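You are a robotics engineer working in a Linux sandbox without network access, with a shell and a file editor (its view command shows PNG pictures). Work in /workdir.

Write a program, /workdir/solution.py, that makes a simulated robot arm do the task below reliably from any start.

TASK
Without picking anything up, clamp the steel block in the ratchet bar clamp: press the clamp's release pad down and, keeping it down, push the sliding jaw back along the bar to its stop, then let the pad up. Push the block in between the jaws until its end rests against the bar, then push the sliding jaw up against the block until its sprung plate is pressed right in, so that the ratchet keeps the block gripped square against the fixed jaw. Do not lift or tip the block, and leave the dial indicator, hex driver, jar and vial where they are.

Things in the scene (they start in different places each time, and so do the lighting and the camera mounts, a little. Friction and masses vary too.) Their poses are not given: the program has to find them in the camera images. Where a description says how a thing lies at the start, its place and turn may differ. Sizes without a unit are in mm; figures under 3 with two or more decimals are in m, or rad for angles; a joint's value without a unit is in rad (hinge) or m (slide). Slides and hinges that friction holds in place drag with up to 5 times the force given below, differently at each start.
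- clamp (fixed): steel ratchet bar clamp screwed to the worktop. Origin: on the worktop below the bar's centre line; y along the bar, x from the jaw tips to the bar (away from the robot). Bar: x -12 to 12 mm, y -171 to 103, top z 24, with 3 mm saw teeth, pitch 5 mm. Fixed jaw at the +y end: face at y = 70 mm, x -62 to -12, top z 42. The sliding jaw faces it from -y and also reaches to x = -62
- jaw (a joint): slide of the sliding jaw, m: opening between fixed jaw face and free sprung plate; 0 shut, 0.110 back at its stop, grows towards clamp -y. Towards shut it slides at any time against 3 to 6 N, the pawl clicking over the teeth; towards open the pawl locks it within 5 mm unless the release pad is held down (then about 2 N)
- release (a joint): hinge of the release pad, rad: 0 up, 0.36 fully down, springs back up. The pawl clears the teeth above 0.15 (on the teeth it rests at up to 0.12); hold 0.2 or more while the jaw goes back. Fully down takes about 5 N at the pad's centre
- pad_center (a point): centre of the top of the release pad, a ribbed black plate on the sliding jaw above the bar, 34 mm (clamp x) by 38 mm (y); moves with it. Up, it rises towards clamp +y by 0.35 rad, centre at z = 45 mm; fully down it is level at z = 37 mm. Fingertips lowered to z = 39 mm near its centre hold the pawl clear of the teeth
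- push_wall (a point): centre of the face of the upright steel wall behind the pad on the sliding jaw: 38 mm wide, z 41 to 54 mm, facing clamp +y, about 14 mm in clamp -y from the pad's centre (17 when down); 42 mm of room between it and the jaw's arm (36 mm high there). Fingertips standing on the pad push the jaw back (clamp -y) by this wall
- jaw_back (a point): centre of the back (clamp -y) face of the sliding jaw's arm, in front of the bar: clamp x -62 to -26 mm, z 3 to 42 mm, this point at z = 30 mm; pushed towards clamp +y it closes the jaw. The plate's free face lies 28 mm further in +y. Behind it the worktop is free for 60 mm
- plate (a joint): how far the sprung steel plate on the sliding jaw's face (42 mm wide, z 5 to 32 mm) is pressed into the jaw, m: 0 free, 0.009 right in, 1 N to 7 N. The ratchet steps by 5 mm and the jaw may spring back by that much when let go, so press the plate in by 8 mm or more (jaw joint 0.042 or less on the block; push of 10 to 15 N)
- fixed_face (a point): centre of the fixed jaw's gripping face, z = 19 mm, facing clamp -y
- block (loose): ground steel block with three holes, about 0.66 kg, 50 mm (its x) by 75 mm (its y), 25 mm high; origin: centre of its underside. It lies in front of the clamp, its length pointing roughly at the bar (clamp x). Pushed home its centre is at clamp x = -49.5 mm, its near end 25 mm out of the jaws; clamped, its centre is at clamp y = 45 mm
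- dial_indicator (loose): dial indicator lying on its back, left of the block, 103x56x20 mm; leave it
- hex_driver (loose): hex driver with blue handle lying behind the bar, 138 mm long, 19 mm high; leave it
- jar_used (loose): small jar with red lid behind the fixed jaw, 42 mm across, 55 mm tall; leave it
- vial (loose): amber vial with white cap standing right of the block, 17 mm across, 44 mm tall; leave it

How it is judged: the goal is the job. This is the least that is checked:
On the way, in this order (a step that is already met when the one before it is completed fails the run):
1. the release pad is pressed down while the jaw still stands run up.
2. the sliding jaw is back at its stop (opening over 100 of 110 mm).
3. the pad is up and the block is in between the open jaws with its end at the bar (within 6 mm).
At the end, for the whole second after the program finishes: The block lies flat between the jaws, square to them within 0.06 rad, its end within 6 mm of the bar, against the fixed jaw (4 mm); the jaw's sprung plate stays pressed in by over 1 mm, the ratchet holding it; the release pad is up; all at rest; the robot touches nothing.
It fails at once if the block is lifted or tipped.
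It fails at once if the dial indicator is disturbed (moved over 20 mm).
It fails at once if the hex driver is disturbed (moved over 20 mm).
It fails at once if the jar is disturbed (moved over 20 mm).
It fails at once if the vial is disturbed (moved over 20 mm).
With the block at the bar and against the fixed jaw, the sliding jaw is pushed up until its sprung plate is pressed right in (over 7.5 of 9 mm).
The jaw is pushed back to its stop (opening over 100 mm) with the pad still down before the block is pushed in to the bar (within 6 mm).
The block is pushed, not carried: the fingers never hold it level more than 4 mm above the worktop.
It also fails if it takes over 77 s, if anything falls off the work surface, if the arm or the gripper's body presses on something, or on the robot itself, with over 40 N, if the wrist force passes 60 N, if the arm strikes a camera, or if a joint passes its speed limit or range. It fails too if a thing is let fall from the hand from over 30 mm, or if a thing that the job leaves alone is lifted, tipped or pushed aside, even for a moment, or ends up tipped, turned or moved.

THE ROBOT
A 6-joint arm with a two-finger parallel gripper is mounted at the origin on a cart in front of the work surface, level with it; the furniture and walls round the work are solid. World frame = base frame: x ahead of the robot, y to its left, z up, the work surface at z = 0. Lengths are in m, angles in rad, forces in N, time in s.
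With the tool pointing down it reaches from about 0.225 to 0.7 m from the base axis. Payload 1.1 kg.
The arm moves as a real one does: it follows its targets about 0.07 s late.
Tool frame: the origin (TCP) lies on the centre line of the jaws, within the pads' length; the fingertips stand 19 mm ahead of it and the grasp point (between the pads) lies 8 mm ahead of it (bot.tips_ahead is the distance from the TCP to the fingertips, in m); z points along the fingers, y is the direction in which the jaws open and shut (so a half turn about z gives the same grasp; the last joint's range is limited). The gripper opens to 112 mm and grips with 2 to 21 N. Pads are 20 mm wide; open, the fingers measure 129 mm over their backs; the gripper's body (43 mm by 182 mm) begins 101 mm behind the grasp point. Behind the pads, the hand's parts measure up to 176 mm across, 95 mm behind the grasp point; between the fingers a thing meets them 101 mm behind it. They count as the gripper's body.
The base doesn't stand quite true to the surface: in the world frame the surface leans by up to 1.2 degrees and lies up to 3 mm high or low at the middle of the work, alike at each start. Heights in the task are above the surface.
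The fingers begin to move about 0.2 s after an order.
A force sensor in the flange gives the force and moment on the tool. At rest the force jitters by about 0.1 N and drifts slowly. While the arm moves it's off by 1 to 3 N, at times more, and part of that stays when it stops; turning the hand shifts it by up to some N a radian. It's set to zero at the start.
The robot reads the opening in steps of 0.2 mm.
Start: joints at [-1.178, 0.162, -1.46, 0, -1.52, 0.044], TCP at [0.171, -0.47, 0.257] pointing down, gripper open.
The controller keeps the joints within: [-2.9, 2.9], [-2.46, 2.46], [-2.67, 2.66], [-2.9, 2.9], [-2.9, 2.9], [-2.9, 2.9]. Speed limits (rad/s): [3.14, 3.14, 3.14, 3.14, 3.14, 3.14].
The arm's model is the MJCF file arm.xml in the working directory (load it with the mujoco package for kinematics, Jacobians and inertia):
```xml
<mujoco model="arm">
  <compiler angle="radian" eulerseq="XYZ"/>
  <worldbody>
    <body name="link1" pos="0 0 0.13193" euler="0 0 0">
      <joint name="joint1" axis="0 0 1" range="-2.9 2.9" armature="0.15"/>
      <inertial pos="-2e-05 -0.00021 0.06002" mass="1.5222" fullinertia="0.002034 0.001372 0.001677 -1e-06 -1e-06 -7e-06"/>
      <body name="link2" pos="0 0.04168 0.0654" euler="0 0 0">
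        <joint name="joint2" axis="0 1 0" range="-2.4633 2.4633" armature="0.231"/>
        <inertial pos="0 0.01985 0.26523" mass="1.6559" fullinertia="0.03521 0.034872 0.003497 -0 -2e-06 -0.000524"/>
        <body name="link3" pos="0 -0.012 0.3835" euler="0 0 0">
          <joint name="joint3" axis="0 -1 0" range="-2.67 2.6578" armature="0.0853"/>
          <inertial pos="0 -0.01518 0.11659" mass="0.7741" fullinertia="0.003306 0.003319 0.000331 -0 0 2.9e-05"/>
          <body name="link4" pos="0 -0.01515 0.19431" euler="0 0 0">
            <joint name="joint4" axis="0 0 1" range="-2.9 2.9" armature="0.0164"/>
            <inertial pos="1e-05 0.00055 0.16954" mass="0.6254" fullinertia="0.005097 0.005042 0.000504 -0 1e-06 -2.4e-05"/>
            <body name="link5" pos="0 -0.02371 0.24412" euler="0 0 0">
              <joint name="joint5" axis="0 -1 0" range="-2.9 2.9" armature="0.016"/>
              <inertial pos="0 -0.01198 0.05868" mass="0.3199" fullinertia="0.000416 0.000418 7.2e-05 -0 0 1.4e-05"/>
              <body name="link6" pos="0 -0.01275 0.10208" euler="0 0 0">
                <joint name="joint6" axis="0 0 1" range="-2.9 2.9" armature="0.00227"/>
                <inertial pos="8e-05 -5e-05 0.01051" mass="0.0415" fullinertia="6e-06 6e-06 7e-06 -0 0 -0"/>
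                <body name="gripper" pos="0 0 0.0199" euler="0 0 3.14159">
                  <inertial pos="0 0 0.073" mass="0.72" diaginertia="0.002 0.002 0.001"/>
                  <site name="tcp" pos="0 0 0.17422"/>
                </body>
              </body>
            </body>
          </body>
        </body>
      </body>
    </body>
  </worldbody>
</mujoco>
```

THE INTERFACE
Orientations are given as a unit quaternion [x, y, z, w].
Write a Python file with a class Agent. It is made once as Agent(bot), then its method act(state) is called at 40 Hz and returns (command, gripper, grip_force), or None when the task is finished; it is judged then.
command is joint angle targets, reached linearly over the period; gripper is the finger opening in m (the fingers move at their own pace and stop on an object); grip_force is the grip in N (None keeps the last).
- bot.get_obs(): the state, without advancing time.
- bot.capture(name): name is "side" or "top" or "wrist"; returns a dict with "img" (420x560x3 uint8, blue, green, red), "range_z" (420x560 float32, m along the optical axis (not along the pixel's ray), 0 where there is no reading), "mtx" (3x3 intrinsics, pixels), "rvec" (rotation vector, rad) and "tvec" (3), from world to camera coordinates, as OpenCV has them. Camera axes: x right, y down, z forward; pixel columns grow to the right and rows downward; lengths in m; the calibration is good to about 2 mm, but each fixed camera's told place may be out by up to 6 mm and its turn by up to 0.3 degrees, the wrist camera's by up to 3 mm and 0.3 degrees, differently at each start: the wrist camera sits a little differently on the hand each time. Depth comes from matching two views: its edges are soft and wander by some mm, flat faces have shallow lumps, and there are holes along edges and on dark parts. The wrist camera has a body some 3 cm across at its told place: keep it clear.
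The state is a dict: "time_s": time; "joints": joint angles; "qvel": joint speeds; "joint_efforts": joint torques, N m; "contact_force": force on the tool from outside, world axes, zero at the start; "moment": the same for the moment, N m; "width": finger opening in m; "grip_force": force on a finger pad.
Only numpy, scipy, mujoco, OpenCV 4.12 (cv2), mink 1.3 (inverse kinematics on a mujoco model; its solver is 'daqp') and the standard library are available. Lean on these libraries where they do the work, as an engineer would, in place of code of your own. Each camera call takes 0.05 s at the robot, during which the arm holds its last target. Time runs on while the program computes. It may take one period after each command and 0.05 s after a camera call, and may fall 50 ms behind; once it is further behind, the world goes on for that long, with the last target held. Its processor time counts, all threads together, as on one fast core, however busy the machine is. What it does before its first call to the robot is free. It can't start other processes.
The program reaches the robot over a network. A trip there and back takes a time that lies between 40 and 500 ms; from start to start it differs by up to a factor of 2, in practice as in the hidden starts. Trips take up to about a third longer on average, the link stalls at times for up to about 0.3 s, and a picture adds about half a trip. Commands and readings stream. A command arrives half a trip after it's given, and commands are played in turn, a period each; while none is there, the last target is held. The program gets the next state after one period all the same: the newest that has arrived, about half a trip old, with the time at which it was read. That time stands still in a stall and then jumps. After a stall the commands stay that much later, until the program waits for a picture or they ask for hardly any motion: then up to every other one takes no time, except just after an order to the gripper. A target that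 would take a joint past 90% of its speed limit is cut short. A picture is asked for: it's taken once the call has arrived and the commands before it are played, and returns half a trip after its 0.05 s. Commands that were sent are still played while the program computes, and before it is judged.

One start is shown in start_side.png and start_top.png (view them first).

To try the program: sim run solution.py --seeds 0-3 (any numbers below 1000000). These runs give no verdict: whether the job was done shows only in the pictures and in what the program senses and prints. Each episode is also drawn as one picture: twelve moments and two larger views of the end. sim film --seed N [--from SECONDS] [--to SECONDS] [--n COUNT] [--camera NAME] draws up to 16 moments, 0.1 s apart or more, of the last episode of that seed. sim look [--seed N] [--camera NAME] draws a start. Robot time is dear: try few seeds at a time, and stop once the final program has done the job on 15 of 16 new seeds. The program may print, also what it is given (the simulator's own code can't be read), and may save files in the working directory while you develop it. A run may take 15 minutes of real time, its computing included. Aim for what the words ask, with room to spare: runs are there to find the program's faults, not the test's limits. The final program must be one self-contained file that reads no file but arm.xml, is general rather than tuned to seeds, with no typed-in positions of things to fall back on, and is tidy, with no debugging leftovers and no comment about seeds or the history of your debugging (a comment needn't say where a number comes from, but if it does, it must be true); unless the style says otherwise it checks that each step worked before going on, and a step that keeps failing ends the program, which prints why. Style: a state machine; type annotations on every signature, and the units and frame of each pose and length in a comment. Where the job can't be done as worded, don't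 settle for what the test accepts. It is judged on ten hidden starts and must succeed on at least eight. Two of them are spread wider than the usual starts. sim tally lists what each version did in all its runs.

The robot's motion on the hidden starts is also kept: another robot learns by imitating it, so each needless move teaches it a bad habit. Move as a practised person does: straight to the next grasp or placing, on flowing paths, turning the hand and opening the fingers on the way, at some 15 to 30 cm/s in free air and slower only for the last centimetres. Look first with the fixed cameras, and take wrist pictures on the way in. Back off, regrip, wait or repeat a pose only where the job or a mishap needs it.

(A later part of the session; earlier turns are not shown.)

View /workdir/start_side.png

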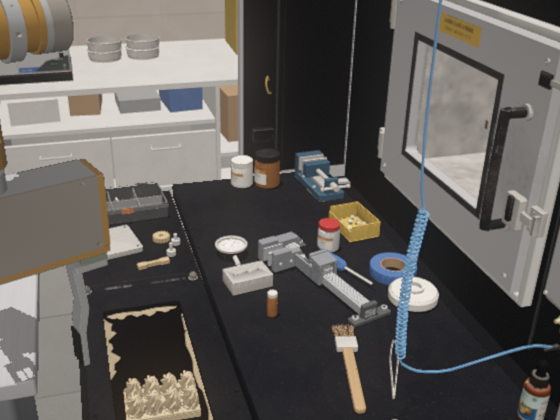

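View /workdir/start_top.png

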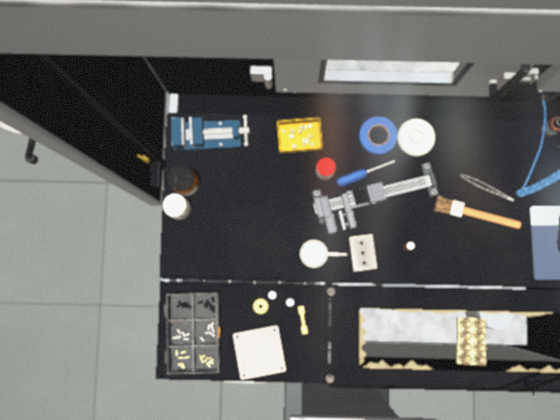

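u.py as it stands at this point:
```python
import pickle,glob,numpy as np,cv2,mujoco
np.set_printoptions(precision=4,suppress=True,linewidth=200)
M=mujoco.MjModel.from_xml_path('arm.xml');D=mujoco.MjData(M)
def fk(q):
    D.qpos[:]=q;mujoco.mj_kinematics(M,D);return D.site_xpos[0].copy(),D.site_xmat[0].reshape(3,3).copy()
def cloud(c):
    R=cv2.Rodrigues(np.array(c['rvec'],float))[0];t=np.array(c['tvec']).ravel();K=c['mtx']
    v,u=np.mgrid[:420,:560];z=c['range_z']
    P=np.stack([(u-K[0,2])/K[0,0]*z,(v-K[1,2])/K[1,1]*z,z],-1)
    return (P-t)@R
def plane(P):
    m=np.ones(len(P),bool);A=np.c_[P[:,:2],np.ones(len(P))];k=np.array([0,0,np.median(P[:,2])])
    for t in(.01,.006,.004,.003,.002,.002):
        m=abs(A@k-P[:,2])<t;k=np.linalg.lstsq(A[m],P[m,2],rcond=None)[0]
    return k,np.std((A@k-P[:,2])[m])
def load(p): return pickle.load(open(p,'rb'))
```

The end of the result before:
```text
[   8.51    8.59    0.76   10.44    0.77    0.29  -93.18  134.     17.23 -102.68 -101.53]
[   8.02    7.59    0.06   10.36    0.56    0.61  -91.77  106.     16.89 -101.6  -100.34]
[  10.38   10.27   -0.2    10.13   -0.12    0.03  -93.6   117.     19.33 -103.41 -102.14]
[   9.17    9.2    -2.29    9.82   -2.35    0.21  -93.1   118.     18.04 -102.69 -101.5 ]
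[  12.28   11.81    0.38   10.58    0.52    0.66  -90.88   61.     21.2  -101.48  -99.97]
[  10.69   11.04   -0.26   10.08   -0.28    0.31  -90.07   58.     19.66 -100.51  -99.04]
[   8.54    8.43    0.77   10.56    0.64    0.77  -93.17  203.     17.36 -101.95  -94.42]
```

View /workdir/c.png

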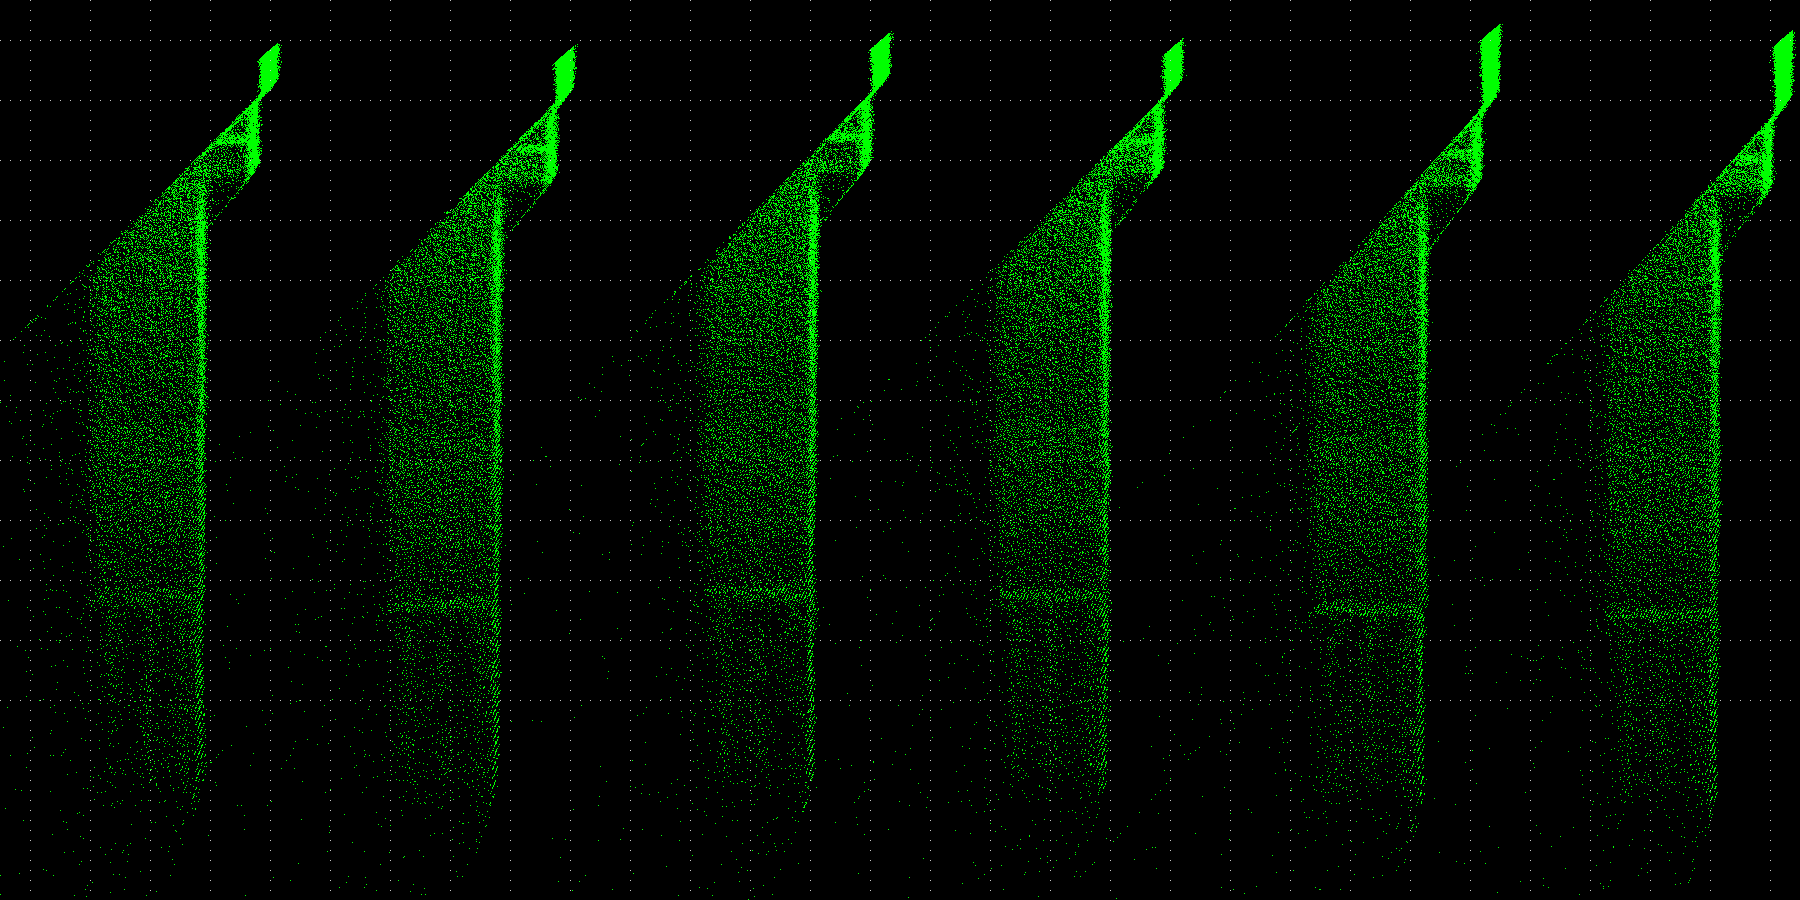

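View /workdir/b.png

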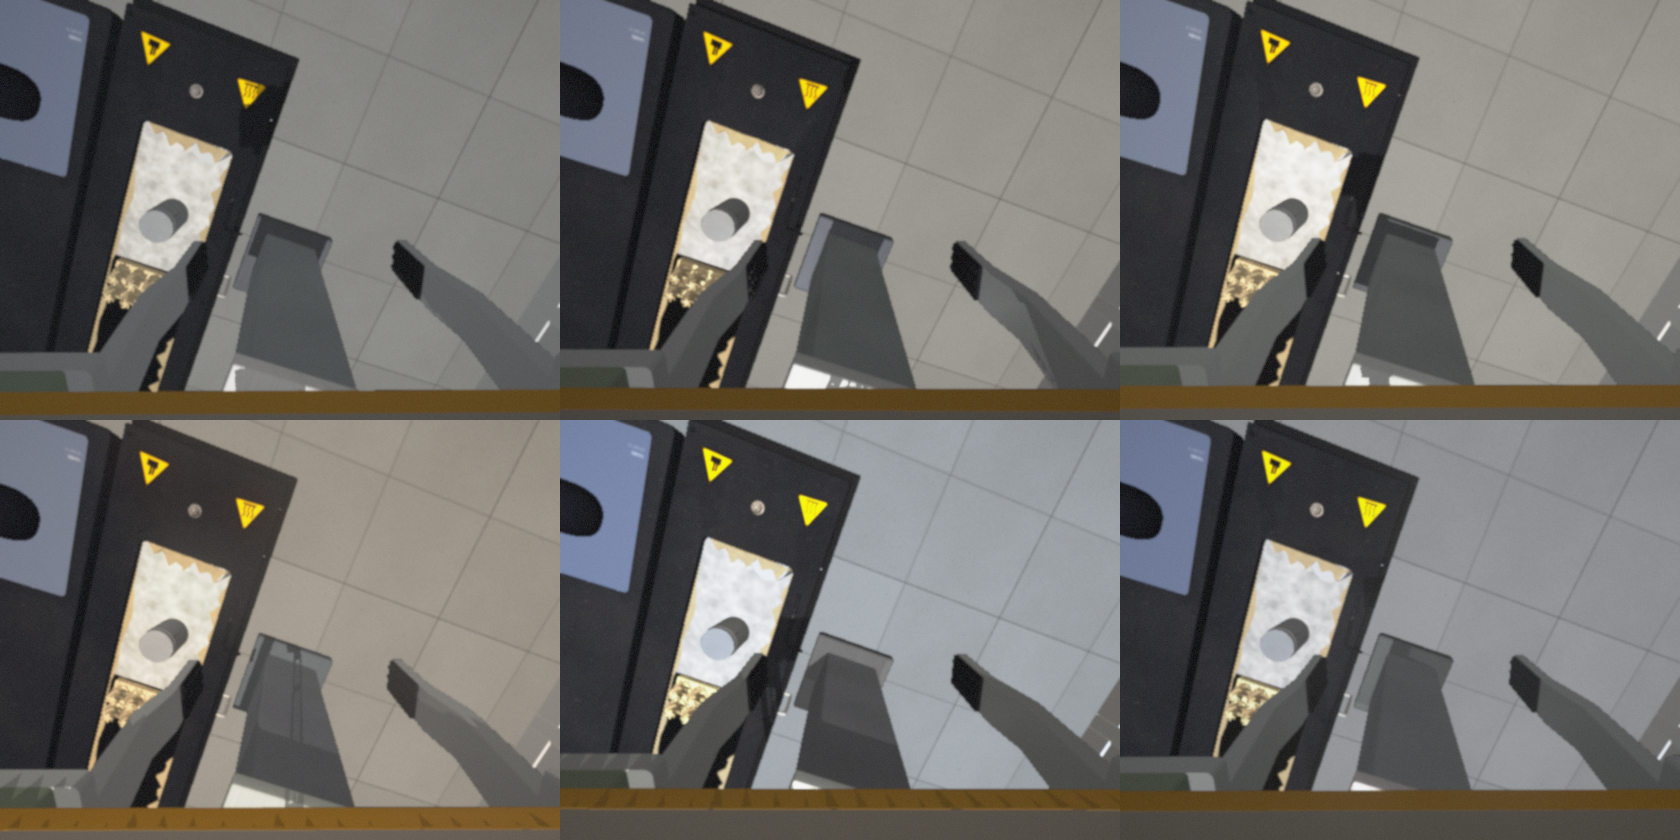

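```bash
cd /workdir; cat > v7.py <<'E'
from u import *
d=load(sorted(glob.glob('data/w_*'))[-1])
S=6
out=[]
for i in(1,3,4):
    c=d['w'][i];p,Rt=fk(c['st']['joints'])
    W=cloud(c)-Rt@np.array([-1.45,.77,-.6])*1e-3;m=(c['range_z']>0)&(W[...,0]>.46)&(W[...,0]<.72)&(abs(W[...,1]-.08)<.2)
    k,s=plane(W[m]);H=W[...,2]-W[...,:2]@k[:2]-k[2]
    m=(c['range_z']>0)&(H<.07);a=.088
    X=((W[m][:,:2]-[.6235,.089])@np.array([[np.cos(a),-np.sin(a)],[np.sin(a),np.cos(a)]]))*1000;h=H[m]*1000
    im=np.zeros((130*S,310*S,3),np.uint8);o=np.argsort(h)
    col=cv2.applyColorMap(np.clip(h/60*255,0,255).astype(np.uint8)[:,None],cv2.COLORMAP_TURBO)[:,0]
    for j in o:
        u=int((120-X[j,1])*S);v=int((50-X[j,0])*S)
        if 2<=u and 2<=v: im[v-2:v+3,u-2:u+3]=col[j]
    for y in range(-180,120,10): im[::4,(120-y)*S]=255;cv2.putText(im,str(y),((120-y)*S,12),0,.4,(255,255,255))
    for x in range(-70,50,10): im[(50-x)*S,::4]=255;cv2.putText(im,str(x),(0,(50-x)*S),0,.4,(255,255,255))
    out.append(im)
    if i==1:
        pr=np.zeros((65*S,310*S,3),np.uint8)
        for x0,cl in((0,(0,255,0)),(-40,(0,0,255)),(17,(255,100,0)),(30,(255,255,255))):
            for j in np.where(abs(X[:,0]-x0)<(4 if x0!=17 else 1))[0]: cv2.circle(pr,(int((120-X[j,1])*S),int((60-h[j])*S)),1,cl)
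        pr[::10*S,::4]=255;pr[::4,::10*S]=255
cv2.imwrite('a.png',np.vstack([out[0],pr]));cv2.imwrite('b.png',np.vstack(out[1:]))
E
python v7.py
```

View /workdir/a.png

View /workdir/b.png

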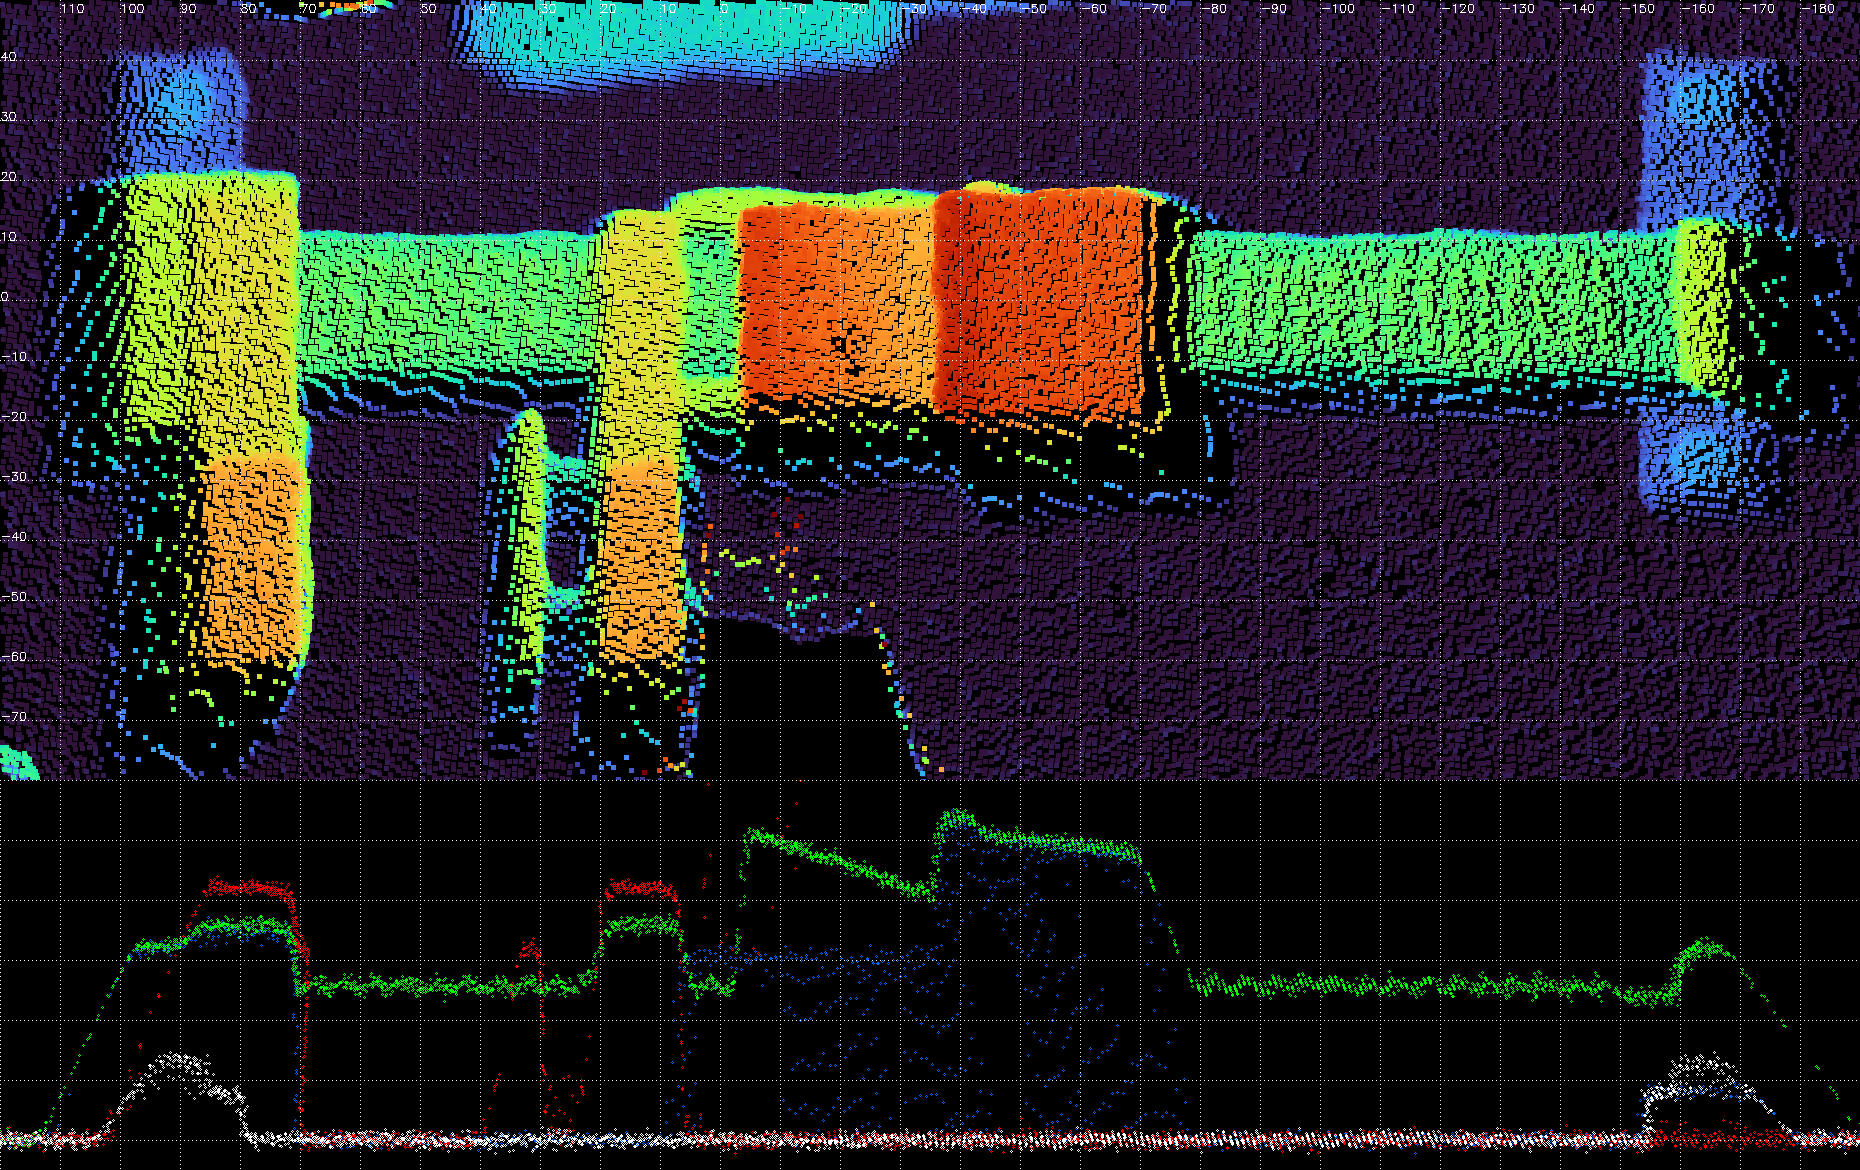

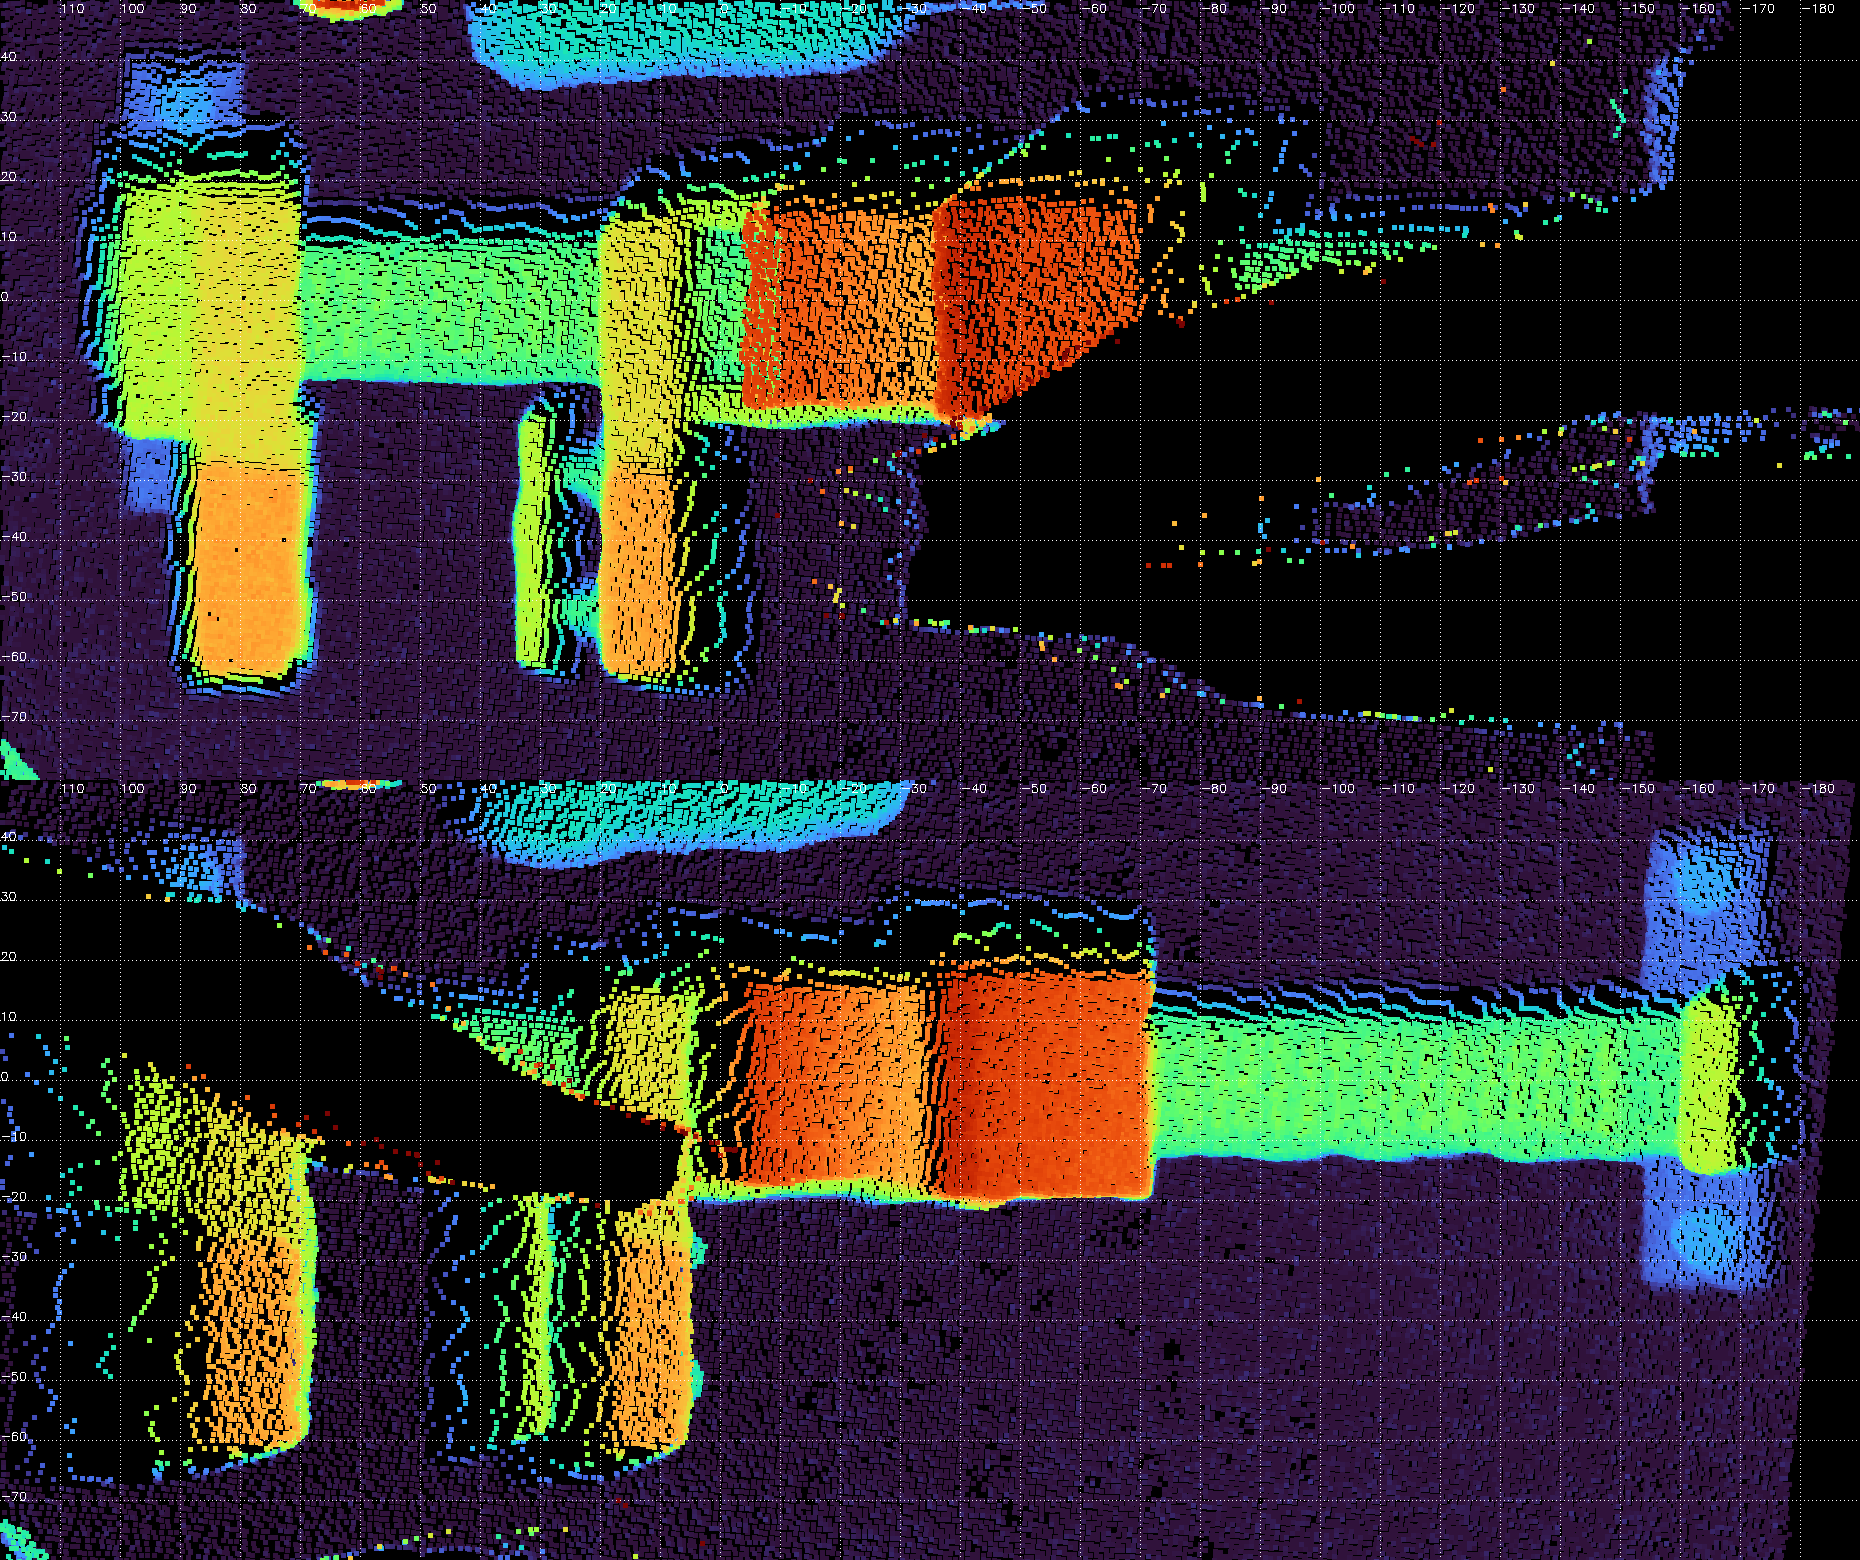

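```bash
cd /workdir; cat > p1.py <<'E'
"""Clamp a steel block in a ratchet bar clamp, by pushing only.

Units are m, rad, N and s unless a comment says otherwise. Frames:
  world  the robot's base frame.
  clamp  origin on the worktop below the bar's centre line; x from the jaw tips
         to the bar, y along the bar towards the fixed jaw, z up from the worktop.
  tool   origin at the TCP; z along the fingers, y the way they open.
A "frame" is a 4x4 matrix that takes points of that frame to the world frame.
A "place" is (x, y, yaw) of a thing lying on the worktop, in a stated frame.
"""
from __future__ import annotations

from collections.abc import Callable, Generator, Sequence
from dataclasses import dataclass
from enum import Enum, auto
from pathlib import Path
from typing import Any

import cv2
import mink
import mujoco
import numpy as np
from scipy.spatial.transform import Rotation

Array = np.ndarray
Command = tuple[Array, float, float]  # joint targets (rad), finger opening (m), grip (N)

# ---- Shapes: boxes standing on the worktop, rows of (x0, x1, y0, y1, top), m ----
CLAMP_BOXES = 1e-3 * np.array([  # the fixed parts, clamp frame
    (-12, 12, -171, 103, 25.5),  # bar, to half the height of its teeth
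    (-21.5, 21.5, 72, 103, 32.5),  # head
    (-62, 21, 72, 90, 36),  # fixed jaw
    (-62, -26, 72, 90, 42),  # its raised tip
    (-62, -20, 70, 72, 32),  # its face
    (-34, 41, 82, 102, 8),  # foot under the head
    (-34, 41, -171, -151, 8),  # foot at the far end
    (-14, 14, -167, -158, 32),  # end cap
])
JAW_BOXES = 1e-3 * np.array([  # the sliding jaw when shut, clamp frame
    (-62, -20, 65, 70, 32),  # sprung plate
    (-62, 15, 42, 56, 36),  # arm
    (-62, -26, 42, 56, 42),  # its raised tip
    (-19, -13, 0, 42, 30.5),  # near cheek
    (13, 19, 0, 42, 30.5),  # far cheek
    (-17, 17, 21, 32, 50),  # release pad when up, in three steps
    (-17, 17, 10, 21, 46),
    (-17, 17, 0, 10, 42.5),
    (-19, 19, -7, 0, 54),  # push wall
    (-19, 19, -35, -7, 49.5),  # pawl housing
])
BLOCK_BOXES = 1e-3 * np.array([(-37.5, 37.5, -25, 25, 25)])  # about its centre, x along its length
TALLEST = 0.060  # m above the worktop; nothing of the clamp or block is higher

# ---- Hand, tool frame, m ----
FINGER_HALF_WIDTH = 0.010  # along x
FINGER_THICKNESS = 0.0085  # along y, near the tip
FINGER_ROOT_Z = -0.0925  # ledge at the root of each finger


class StepFailed(Exception):
    """The job cannot go on; the message says why."""


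# =============================== Perception ===============================

def planar(place: Array) -> Array:
    """The 4x4 transform of a place (x, y in m, yaw in rad)."""
    transform = np.eye(4)
    transform[:3, :3] = Rotation.from_rotvec([0.0, 0.0, place[2]]).as_matrix()
    transform[:2, 3] = place[:2]
    return transform


def clamp_boxes(opening: float) -> Array:
    """The whole clamp's boxes (clamp frame, m) with the jaw at `opening` (m)."""
    return np.vstack([CLAMP_BOXES, JAW_BOXES - opening * np.array([0, 0, 1, 1, 0])])


class DepthView:
    """One depth picture, with its camera's frame."""

    def __init__(self, shot: dict[str, Any], mount_error: Array | None = None) -> None:
        """`mount_error` (world, m) is the camera's told place less its true place."""
        to_world = cv2.Rodrigues(np.asarray(shot["rvec"], float))[0].T
        self.camera = np.eye(4)
        self.camera[:3, :3] = to_world
        self.camera[:3, 3] = -to_world @ np.ravel(shot["tvec"])
        if mount_error is not None:
            self.camera[:3, 3] -= mount_error
        self.intrinsics = np.asarray(shot["mtx"], float)
        self.depth = shot["range_z"]  # m along the optical axis
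        rows, cols = np.indices(self.depth.shape)
        pixels = np.dstack([cols, rows, np.ones_like(rows)])
        self.rays = (pixels @ np.linalg.inv(self.intrinsics).T).astype(np.float32)  # camera frame, z = 1

    def points(self, frame: Array) -> Array:
        """The point seen by each pixel (m, in `frame`); NaN where there is no reading."""
        camera = (np.linalg.inv(frame) @ self.camera).astype(np.float32)
        depth = np.where(self.depth > 0, self.depth, np.nan)
        return (self.rays * depth[..., None]) @ camera[:3, :3].T + camera[:3, 3]

    def render(self, frame: Array, boxes: Array) -> Array:
        """The height (m) that each pixel would see of `boxes`, given in `frame`."""
        camera = np.linalg.inv(frame) @ self.camera
        eye, turn = camera[:3, 3].astype(np.float32), camera[:3, :3].astype(np.float32)
        heights = np.zeros(self.depth.shape, np.float32)
        for box in boxes.astype(np.float32):
            window = self.window(camera, box[None], 1)
            rays = self.rays[window] @ turn.T
            # A ray runs down through the box while its height is within both slabs' spans.
            upper, lower = box[4], 0.0
            for axis in (0, 1):
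                with np.errstate(divide="ignore", invalid="ignore"):
                    slope = rays[..., 2] / rays[..., axis]
                    a, b = (eye[2] + (side - eye[axis]) * slope for side in box[2 * axis:2 * axis + 2])
                upper, lower = np.minimum(upper, np.maximum(a, b)), np.maximum(lower, np.minimum(a, b))
            heights[window] = np.maximum(heights[window], np.where(upper > lower, upper, 0.0))
        return heights

    def window(self, camera: Array, boxes: Array, margin: int) -> tuple[slice, slice]:
        """The rows and columns that hold `boxes`; `camera` is the camera's pose in their frame."""
        corners = np.array([(x, y, z) for b in boxes for x in b[:2] for y in b[2:4] for z in (0.0, b[4])])
        seen = (corners - camera[:3, 3]) @ camera[:3, :3] @ self.intrinsics.T
        pixels = seen[:, :2] / seen[:, 2:]
        low = np.maximum(pixels.min(axis=0).astype(int) - margin, 0)
        high = np.maximum(pixels.max(axis=0).astype(int) + margin + 1, 0)
        return slice(low[1], high[1]), slice(low[0], high[0])


def wrist_mount_error(view: DepthView, tool: Array, width: float) -> Array:
    """The wrist camera's told place less its true one (tool frame, m).

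    It is read off the open fingers (`width`, m), whose faces have known places in `tool`.
    """
    x, y, z = view.points(tool).reshape(-1, 3).T
    shank = (z > -0.070) & (z < -0.020) & (np.abs(y) < width / 2 + 0.02)
    counts, edges = np.histogram(x[shank], np.arange(0.004, 0.016, 0.0005))
    front = np.median(x[shank & (np.abs(x - edges[counts.argmax()] - 0.00025) < 0.001)])
    inner = shank & (x < front - 0.003) & (x > front - 0.016)
    middle = (np.median(y[inner & (y > 0)]) + np.median(y[inner & (y < 0)])) / 2
    ledge = ((np.abs(z - FINGER_ROOT_Z) < 0.007) & (np.abs(x - front - 0.003) < 0.002)
             & (np.abs(np.abs(y - middle) - width / 2 - 0.006) < 0.002))
    error = np.array([front - FINGER_HALF_WIDTH, middle, np.median(z[ledge]) - FINGER_ROOT_Z])
    if not np.all(np.abs(error) < 0.005):
        raise StepFailed("the wrist camera does not show the fingers where they should be")
    return error


def fit_worktop(view: DepthView, frame: Array, area: Sequence[float]) -> Array:
    """`frame`, laid flat on the main plane seen within `area` (x0, x1, y0, y1; m, in `frame`)."""
    x, y, z = view.points(frame)[::3, ::3].reshape(-1, 3).T
    inside = (x > area[0]) & (x < area[1]) & (y > area[2]) & (y < area[3]) & (np.abs(z) < 0.03)
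    if inside.sum() < 300:
        raise StepFailed("the worktop is not in view")
    design, z = np.column_stack([x, y, np.ones_like(x)])[inside], z[inside]
    plane = np.array([0.0, 0.0, np.median(z)])
    for band in (0.008, 0.006, 0.004, 0.003, 0.003):  # m
        near = np.abs(design @ plane - z) < band
        plane = np.linalg.lstsq(design[near], z[near], rcond=None)[0]
    lean = np.eye(4)
    lean[:3, :3] = Rotation.from_rotvec([plane[1], -plane[0], 0.0]).as_matrix()
    lean[2, 3] = plane[2]
    return frame @ lean


def search(view: DepthView, frame: Array, boxes: Array, area: Sequence[float], yaws: Array) -> Array:
    """The rough place (in `frame`) at which `boxes` best match the height map.

    Their origin is sought within `area` (x0, x1, y0, y1; m), turned by one of `yaws` (rad).
    """
    cell, rim = 0.003, 0.009  # m: grid step; width of the bare worktop expected round the thing
    reach = np.ceil((np.hypot(np.abs(boxes[:, :2]).max(), np.abs(boxes[:, 2:4]).max()) + rim) / cell)
    xs = np.arange(area[0] - reach * cell, area[1] + (reach + 1) * cell, cell)
    ys = np.arange(area[2] - reach * cell, area[3] + (reach + 1) * cell, cell)
    points = view.points(frame).reshape(-1, 3)
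    points = points[points[:, 2] < TALLEST]
    i, j = np.rint((points[:, :2] - (xs[0], ys[0])) / cell).astype(int).T
    inside = (i >= 0) & (i < len(xs)) & (j >= 0) & (j < len(ys))
    index, size = (i * len(ys) + j)[inside], len(xs) * len(ys)
    count = np.bincount(index, minlength=size).reshape(len(xs), -1)
    total = np.bincount(index, np.clip(points[inside, 2], 0.0, boxes[:, 4].max()), size).reshape(len(xs), -1)
    height, seen = (total / np.maximum(count, 1)).astype(np.float32), (count > 0).astype(np.float32)

    u, v = np.mgrid[-reach:reach + 1, -reach:reach + 1] * cell
    best_gain, best = -np.inf, np.zeros(3)
    for yaw in yaws:
        x, y = u * np.cos(yaw) + v * np.sin(yaw), v * np.cos(yaw) - u * np.sin(yaw)
        shape = np.max([top * ((x > x0) & (x < x1) & (y > y0) & (y < y1)) for x0, x1, y0, y1, top in boxes], axis=0)
        shape = shape.astype(np.float32)
        mask = cv2.dilate(np.sign(shape), np.ones((2 * round(rim / cell) + 1,) * 2))
        # How much less squared error the thing leaves here than it would on bare worktop.
        gain = (2 * cv2.matchTemplate(height, shape, cv2.TM_CCORR)
                - cv2.matchTemplate(height ** 2, mask, cv2.TM_CCORR))
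        gain += 0.5 * ((shape ** 2).sum() - cv2.matchTemplate(seen, shape ** 2, cv2.TM_CCORR)) * 0
        row, col = np.unravel_index(gain.argmax(), gain.shape)
        if gain[row, col] > best_gain:
            best_gain, best = gain[row, col], np.array([area[0] + row * cell, area[2] + col * cell, yaw])
    return best


class ShapeFit:
    """Compares the heights seen round a thing with those rendered from its shape."""

    def __init__(self, view: DepthView, frame: Array, outline: Array, place: Array) -> None:
        """Uses the pixels round the boxes `outline`, which stand at `place` in `frame`."""
        self.view, self.frame = view, frame
        self.window = view.window(np.linalg.inv(frame @ planar(place)) @ view.camera, outline, 12)
        heights = view.points(frame)[self.window][..., 2]
        if min(heights.shape) < 10:
            raise StepFailed("the work is out of the camera's view")
        hidden = cv2.dilate((heights > TALLEST).astype(np.uint8), np.ones((7, 7))) > 0
        self.valid = np.isfinite(heights) & ~hidden
        self.heights = np.where(self.valid, np.maximum(heights, 0.0), 0.0)

    def error(self, place: Array, boxes: Array) -> Array:
        """Rendered less seen height (m) for each pixel, 0 where nothing is seen."""
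        rendered = self.view.render(self.frame @ planar(place), boxes)[self.window]
        return (cv2.GaussianBlur(rendered, (0, 0), 1.0) - self.heights) * self.valid

    def refine(self, start: Array, shape: Callable[[Array], Array], steps: Array) -> Array:
        """Robust Gauss-Newton fit of a place followed by the figures that `shape` takes.

        `steps` are the differences used for the slopes; each moves an edge by about a pixel.
        """
        params = np.array(start, float)
        for blur in (2.5, 1.5, 1.0, 1.0):  # pixels, coarse to fine
            def residual(p: Array) -> Array:
                return cv2.GaussianBlur(self.error(p[:3], shape(p[3:])), (0, 0), blur).ravel()

            error = residual(params)
            slopes = np.column_stack([residual(params + d) - residual(params - d) for d in np.diag(steps)]) / 2
            weighted = slopes.T / (1 + (error / 0.008) ** 2)
            move = np.linalg.solve(weighted @ slopes + 1e-6 * np.eye(len(steps)), -weighted @ error)
            params += steps * np.clip(move, -4, 4)
        return params

    def agreement(self, place: Array, boxes: Array) -> float:
        """The share of the thing's visible pixels whose height is as rendered."""
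        covered = self.valid & (self.view.render(self.frame @ planar(place), boxes)[self.window] > 0)
        good = covered & (np.abs(self.error(place, boxes)) < 0.008)
        return good.sum() / max(covered.sum(), 200)


def measure_clamp(view: DepthView, frame: Array) -> tuple[Array, float]:
    """The clamp frame, refined from the rough `frame`, and the jaw's opening (m)."""
    origin = np.zeros(3)
    fit = ShapeFit(view, frame, CLAMP_BOXES, origin)
    opening = min(np.arange(0.0, 0.112, 0.005), key=lambda o: np.abs(fit.error(origin, clamp_boxes(o))).sum())
    params = fit.refine(np.append(origin, opening), lambda p: clamp_boxes(p[0]), np.array([1e-3, 1e-3, 0.01, 1e-3]))
    if fit.agreement(params[:3], clamp_boxes(params[3])) < 0.6:
        raise StepFailed("the clamp was not found in the picture")
    return frame @ planar(params[:3]), params[3]


def measure_block(view: DepthView, clamp: Array) -> Array:
    """The block's place (clamp frame), between the jaws or in front of them."""
    rough = search(view, clamp, BLOCK_BOXES, (-0.22, -0.045, -0.08, 0.11), np.arange(-0.75, 0.76, 0.075))
    fit = ShapeFit(view, clamp, BLOCK_BOXES, rough)
    place = fit.refine(rough, lambda _: BLOCK_BOXES, np.array([1e-3, 1e-3, 0.03]))
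    if fit.agreement(place, BLOCK_BOXES) < 0.6:
        raise StepFailed("the block was not found in the picture")
    return place
E
sed -i '/gain += 0.5/d; s/height, seen = (total \/ np.maximum(count, 1)).astype(np.float32), (count > 0).astype(np.float32)/height = (total \/ np.maximum(count, 1)).astype(np.float32)/' p1.py
cat > t1.py <<'E'
from u import *
import p1,time
from p1 import *
cv2.setNumThreads(1)
def F(q):
    p,R=fk(q);T=np.eye(4);T[:3,:3]=R;T[:3,3]=p;return T
def desc(T): return np.r_[T[:3,3]*1000,np.arctan2(T[1,0],T[0,0])]
def overlay(img,view,fr,boxes,s=3):
    cam=np.linalg.inv(fr)@view.camera
    for b in boxes:
        c=np.array([(b[0],b[2],b[4]),(b[1],b[2],b[4]),(b[1],b[3],b[4]),(b[0],b[3],b[4])]);p=(c-cam[:3,3])@cam[:3,:3]@view.intrinsics.T
        cv2.polylines(img,[(((p[:,:2]/p[:,2:]+.5)*s-.5)*16).astype(np.int32)],True,(0,0,255),1,cv2.LINE_AA,4)
def top(c):
    v=DepthView(c);A=(.45,.75,-.25,.4)
    tb=fit_worktop(v,np.eye(4),A);pl=search(v,tb,CLAMP_BOXES,A,np.arange(-.7,.71,.05))
    return v,*measure_clamp(v,tb@planar(pl))
if __name__=='__main__':
  fs=sorted(glob.glob('data/s_*'))
  for f in fs:
    d=load(f);t=time.process_time();v,cl,o=top(d['top']);t1=time.process_time();b=measure_block(v,cl)
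    print(desc(cl),o,b,t1-t,time.process_time()-t1,wrist_mount_error(DepthView(d['wrist']),F(d['st']['joints']),d['st']['width'])*1000)
  d0=load(fs[0]);me=wrist_mount_error(DepthView(d0['wrist']),F(d0['st']['joints']),d0['st']['width'])
  d=load(sorted(glob.glob('data/w_*'))[-1]);v,cl0,o=top(d['top']);ims=[]
  for c in d['w']:
    t=time.process_time()
    v=DepthView(c,F(c['st']['joints'])[:3,:3]@me);cl=fit_worktop(v,cl0,(-.13,.1,-.2,.15))
    cl=cl@planar(search(v,cl,CLAMP_BOXES,(-.03,.03,-.03,.03),np.array([0.])));cl,o=measure_clamp(v,cl);t1=time.process_time();b=measure_block(v,cl)
    print(desc(cl),o,b,t1-t,time.process_time()-t1)
    im=cv2.resize(c['img'],None,fx=3,fy=3,interpolation=cv2.INTER_CUBIC);overlay(im,v,cl,clamp_boxes(o));overlay(im,v,cl@planar(b),BLOCK_BOXES);ims.append(im)
  cv2.imwrite('a.png',np.vstack([ims[1][300:1100],ims[3][200:1000]]))
E
OMP_NUM_THREADS=1 OPENBLAS_NUM_THREADS=1 python t1.py
```

View /workdir/a.png

```text
[627.3264  89.7006   3.6524   0.0663] 0.03497638606690654 [-0.1234  0.02    0.0003] 0.16485149000000004 0.01870828000000002 [-1.4433  0.734  -0.7008]
[633.3612  40.6057   6.3338  -0.034 ] 0.02038771451566016 [-0.1188  0.0191 -0.1742] 0.15651426999999996 0.022818040000000095 [-2.2371  0.0578  0.7356]
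[618.2944  99.4513   0.6902   0.1582] 0.03592389766239193 [-0.1228  0.0163 -0.1476] 0.14635876999999997 0.01662551000000001 [ 0.3248 -0.183  -1.1358]
[616.2927 247.4646  -7.5887  -0.0089] 0.014467894145400962 [-0.1156  0.026   0.1194] 0.13847980999999998 0.018400370000000166 [-0.8133 -2.281  -0.6209]
[621.2347 121.6933  -4.1611   0.0434] 0.025419486864853694 [-0.1241  0.0151 -0.1342] 0.14705573000000016 0.018908979999999964 [2.0983 0.3991 1.6278]
[612.2106 132.084   -0.5622   0.0939] 0.012249688567378346 [-0.1174  0.0263  0.0282] 0.15043611999999995 0.019728750000000073 [ 0.8168 -0.2564  2.395 ]
[622.6921  87.3538  -2.8429   0.0848] 0.03371573525162682 [-0.1241  0.0217 -0.0461] 0.11032183000000018 0.0222992999999998
[622.7368  86.7763  -2.8408   0.0863] 0.033180570258051684 [-0.1236  0.0245  0.0703] 0.13003889999999996 0.021907109999999896
Traceback (most recent call last):
  File "/workdir/t1.py", line 27, in <module>
    cl=cl@planar(search(v,cl,CLAMP_BOXES,(-.03,.03,-.03,.03),np.array([0.])));cl,o=measure_clamp(v,cl);t1=time.process_time();b=measure_block(v,cl)
                                                                                                                                ~~~~~~~~~~~~~^^^^^^
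  File "/workdir/p1.py", line 260, in measure_block
    raise StepFailed("the block was not found in the picture")
p1.StepFailed: the block was not found in the picture
```

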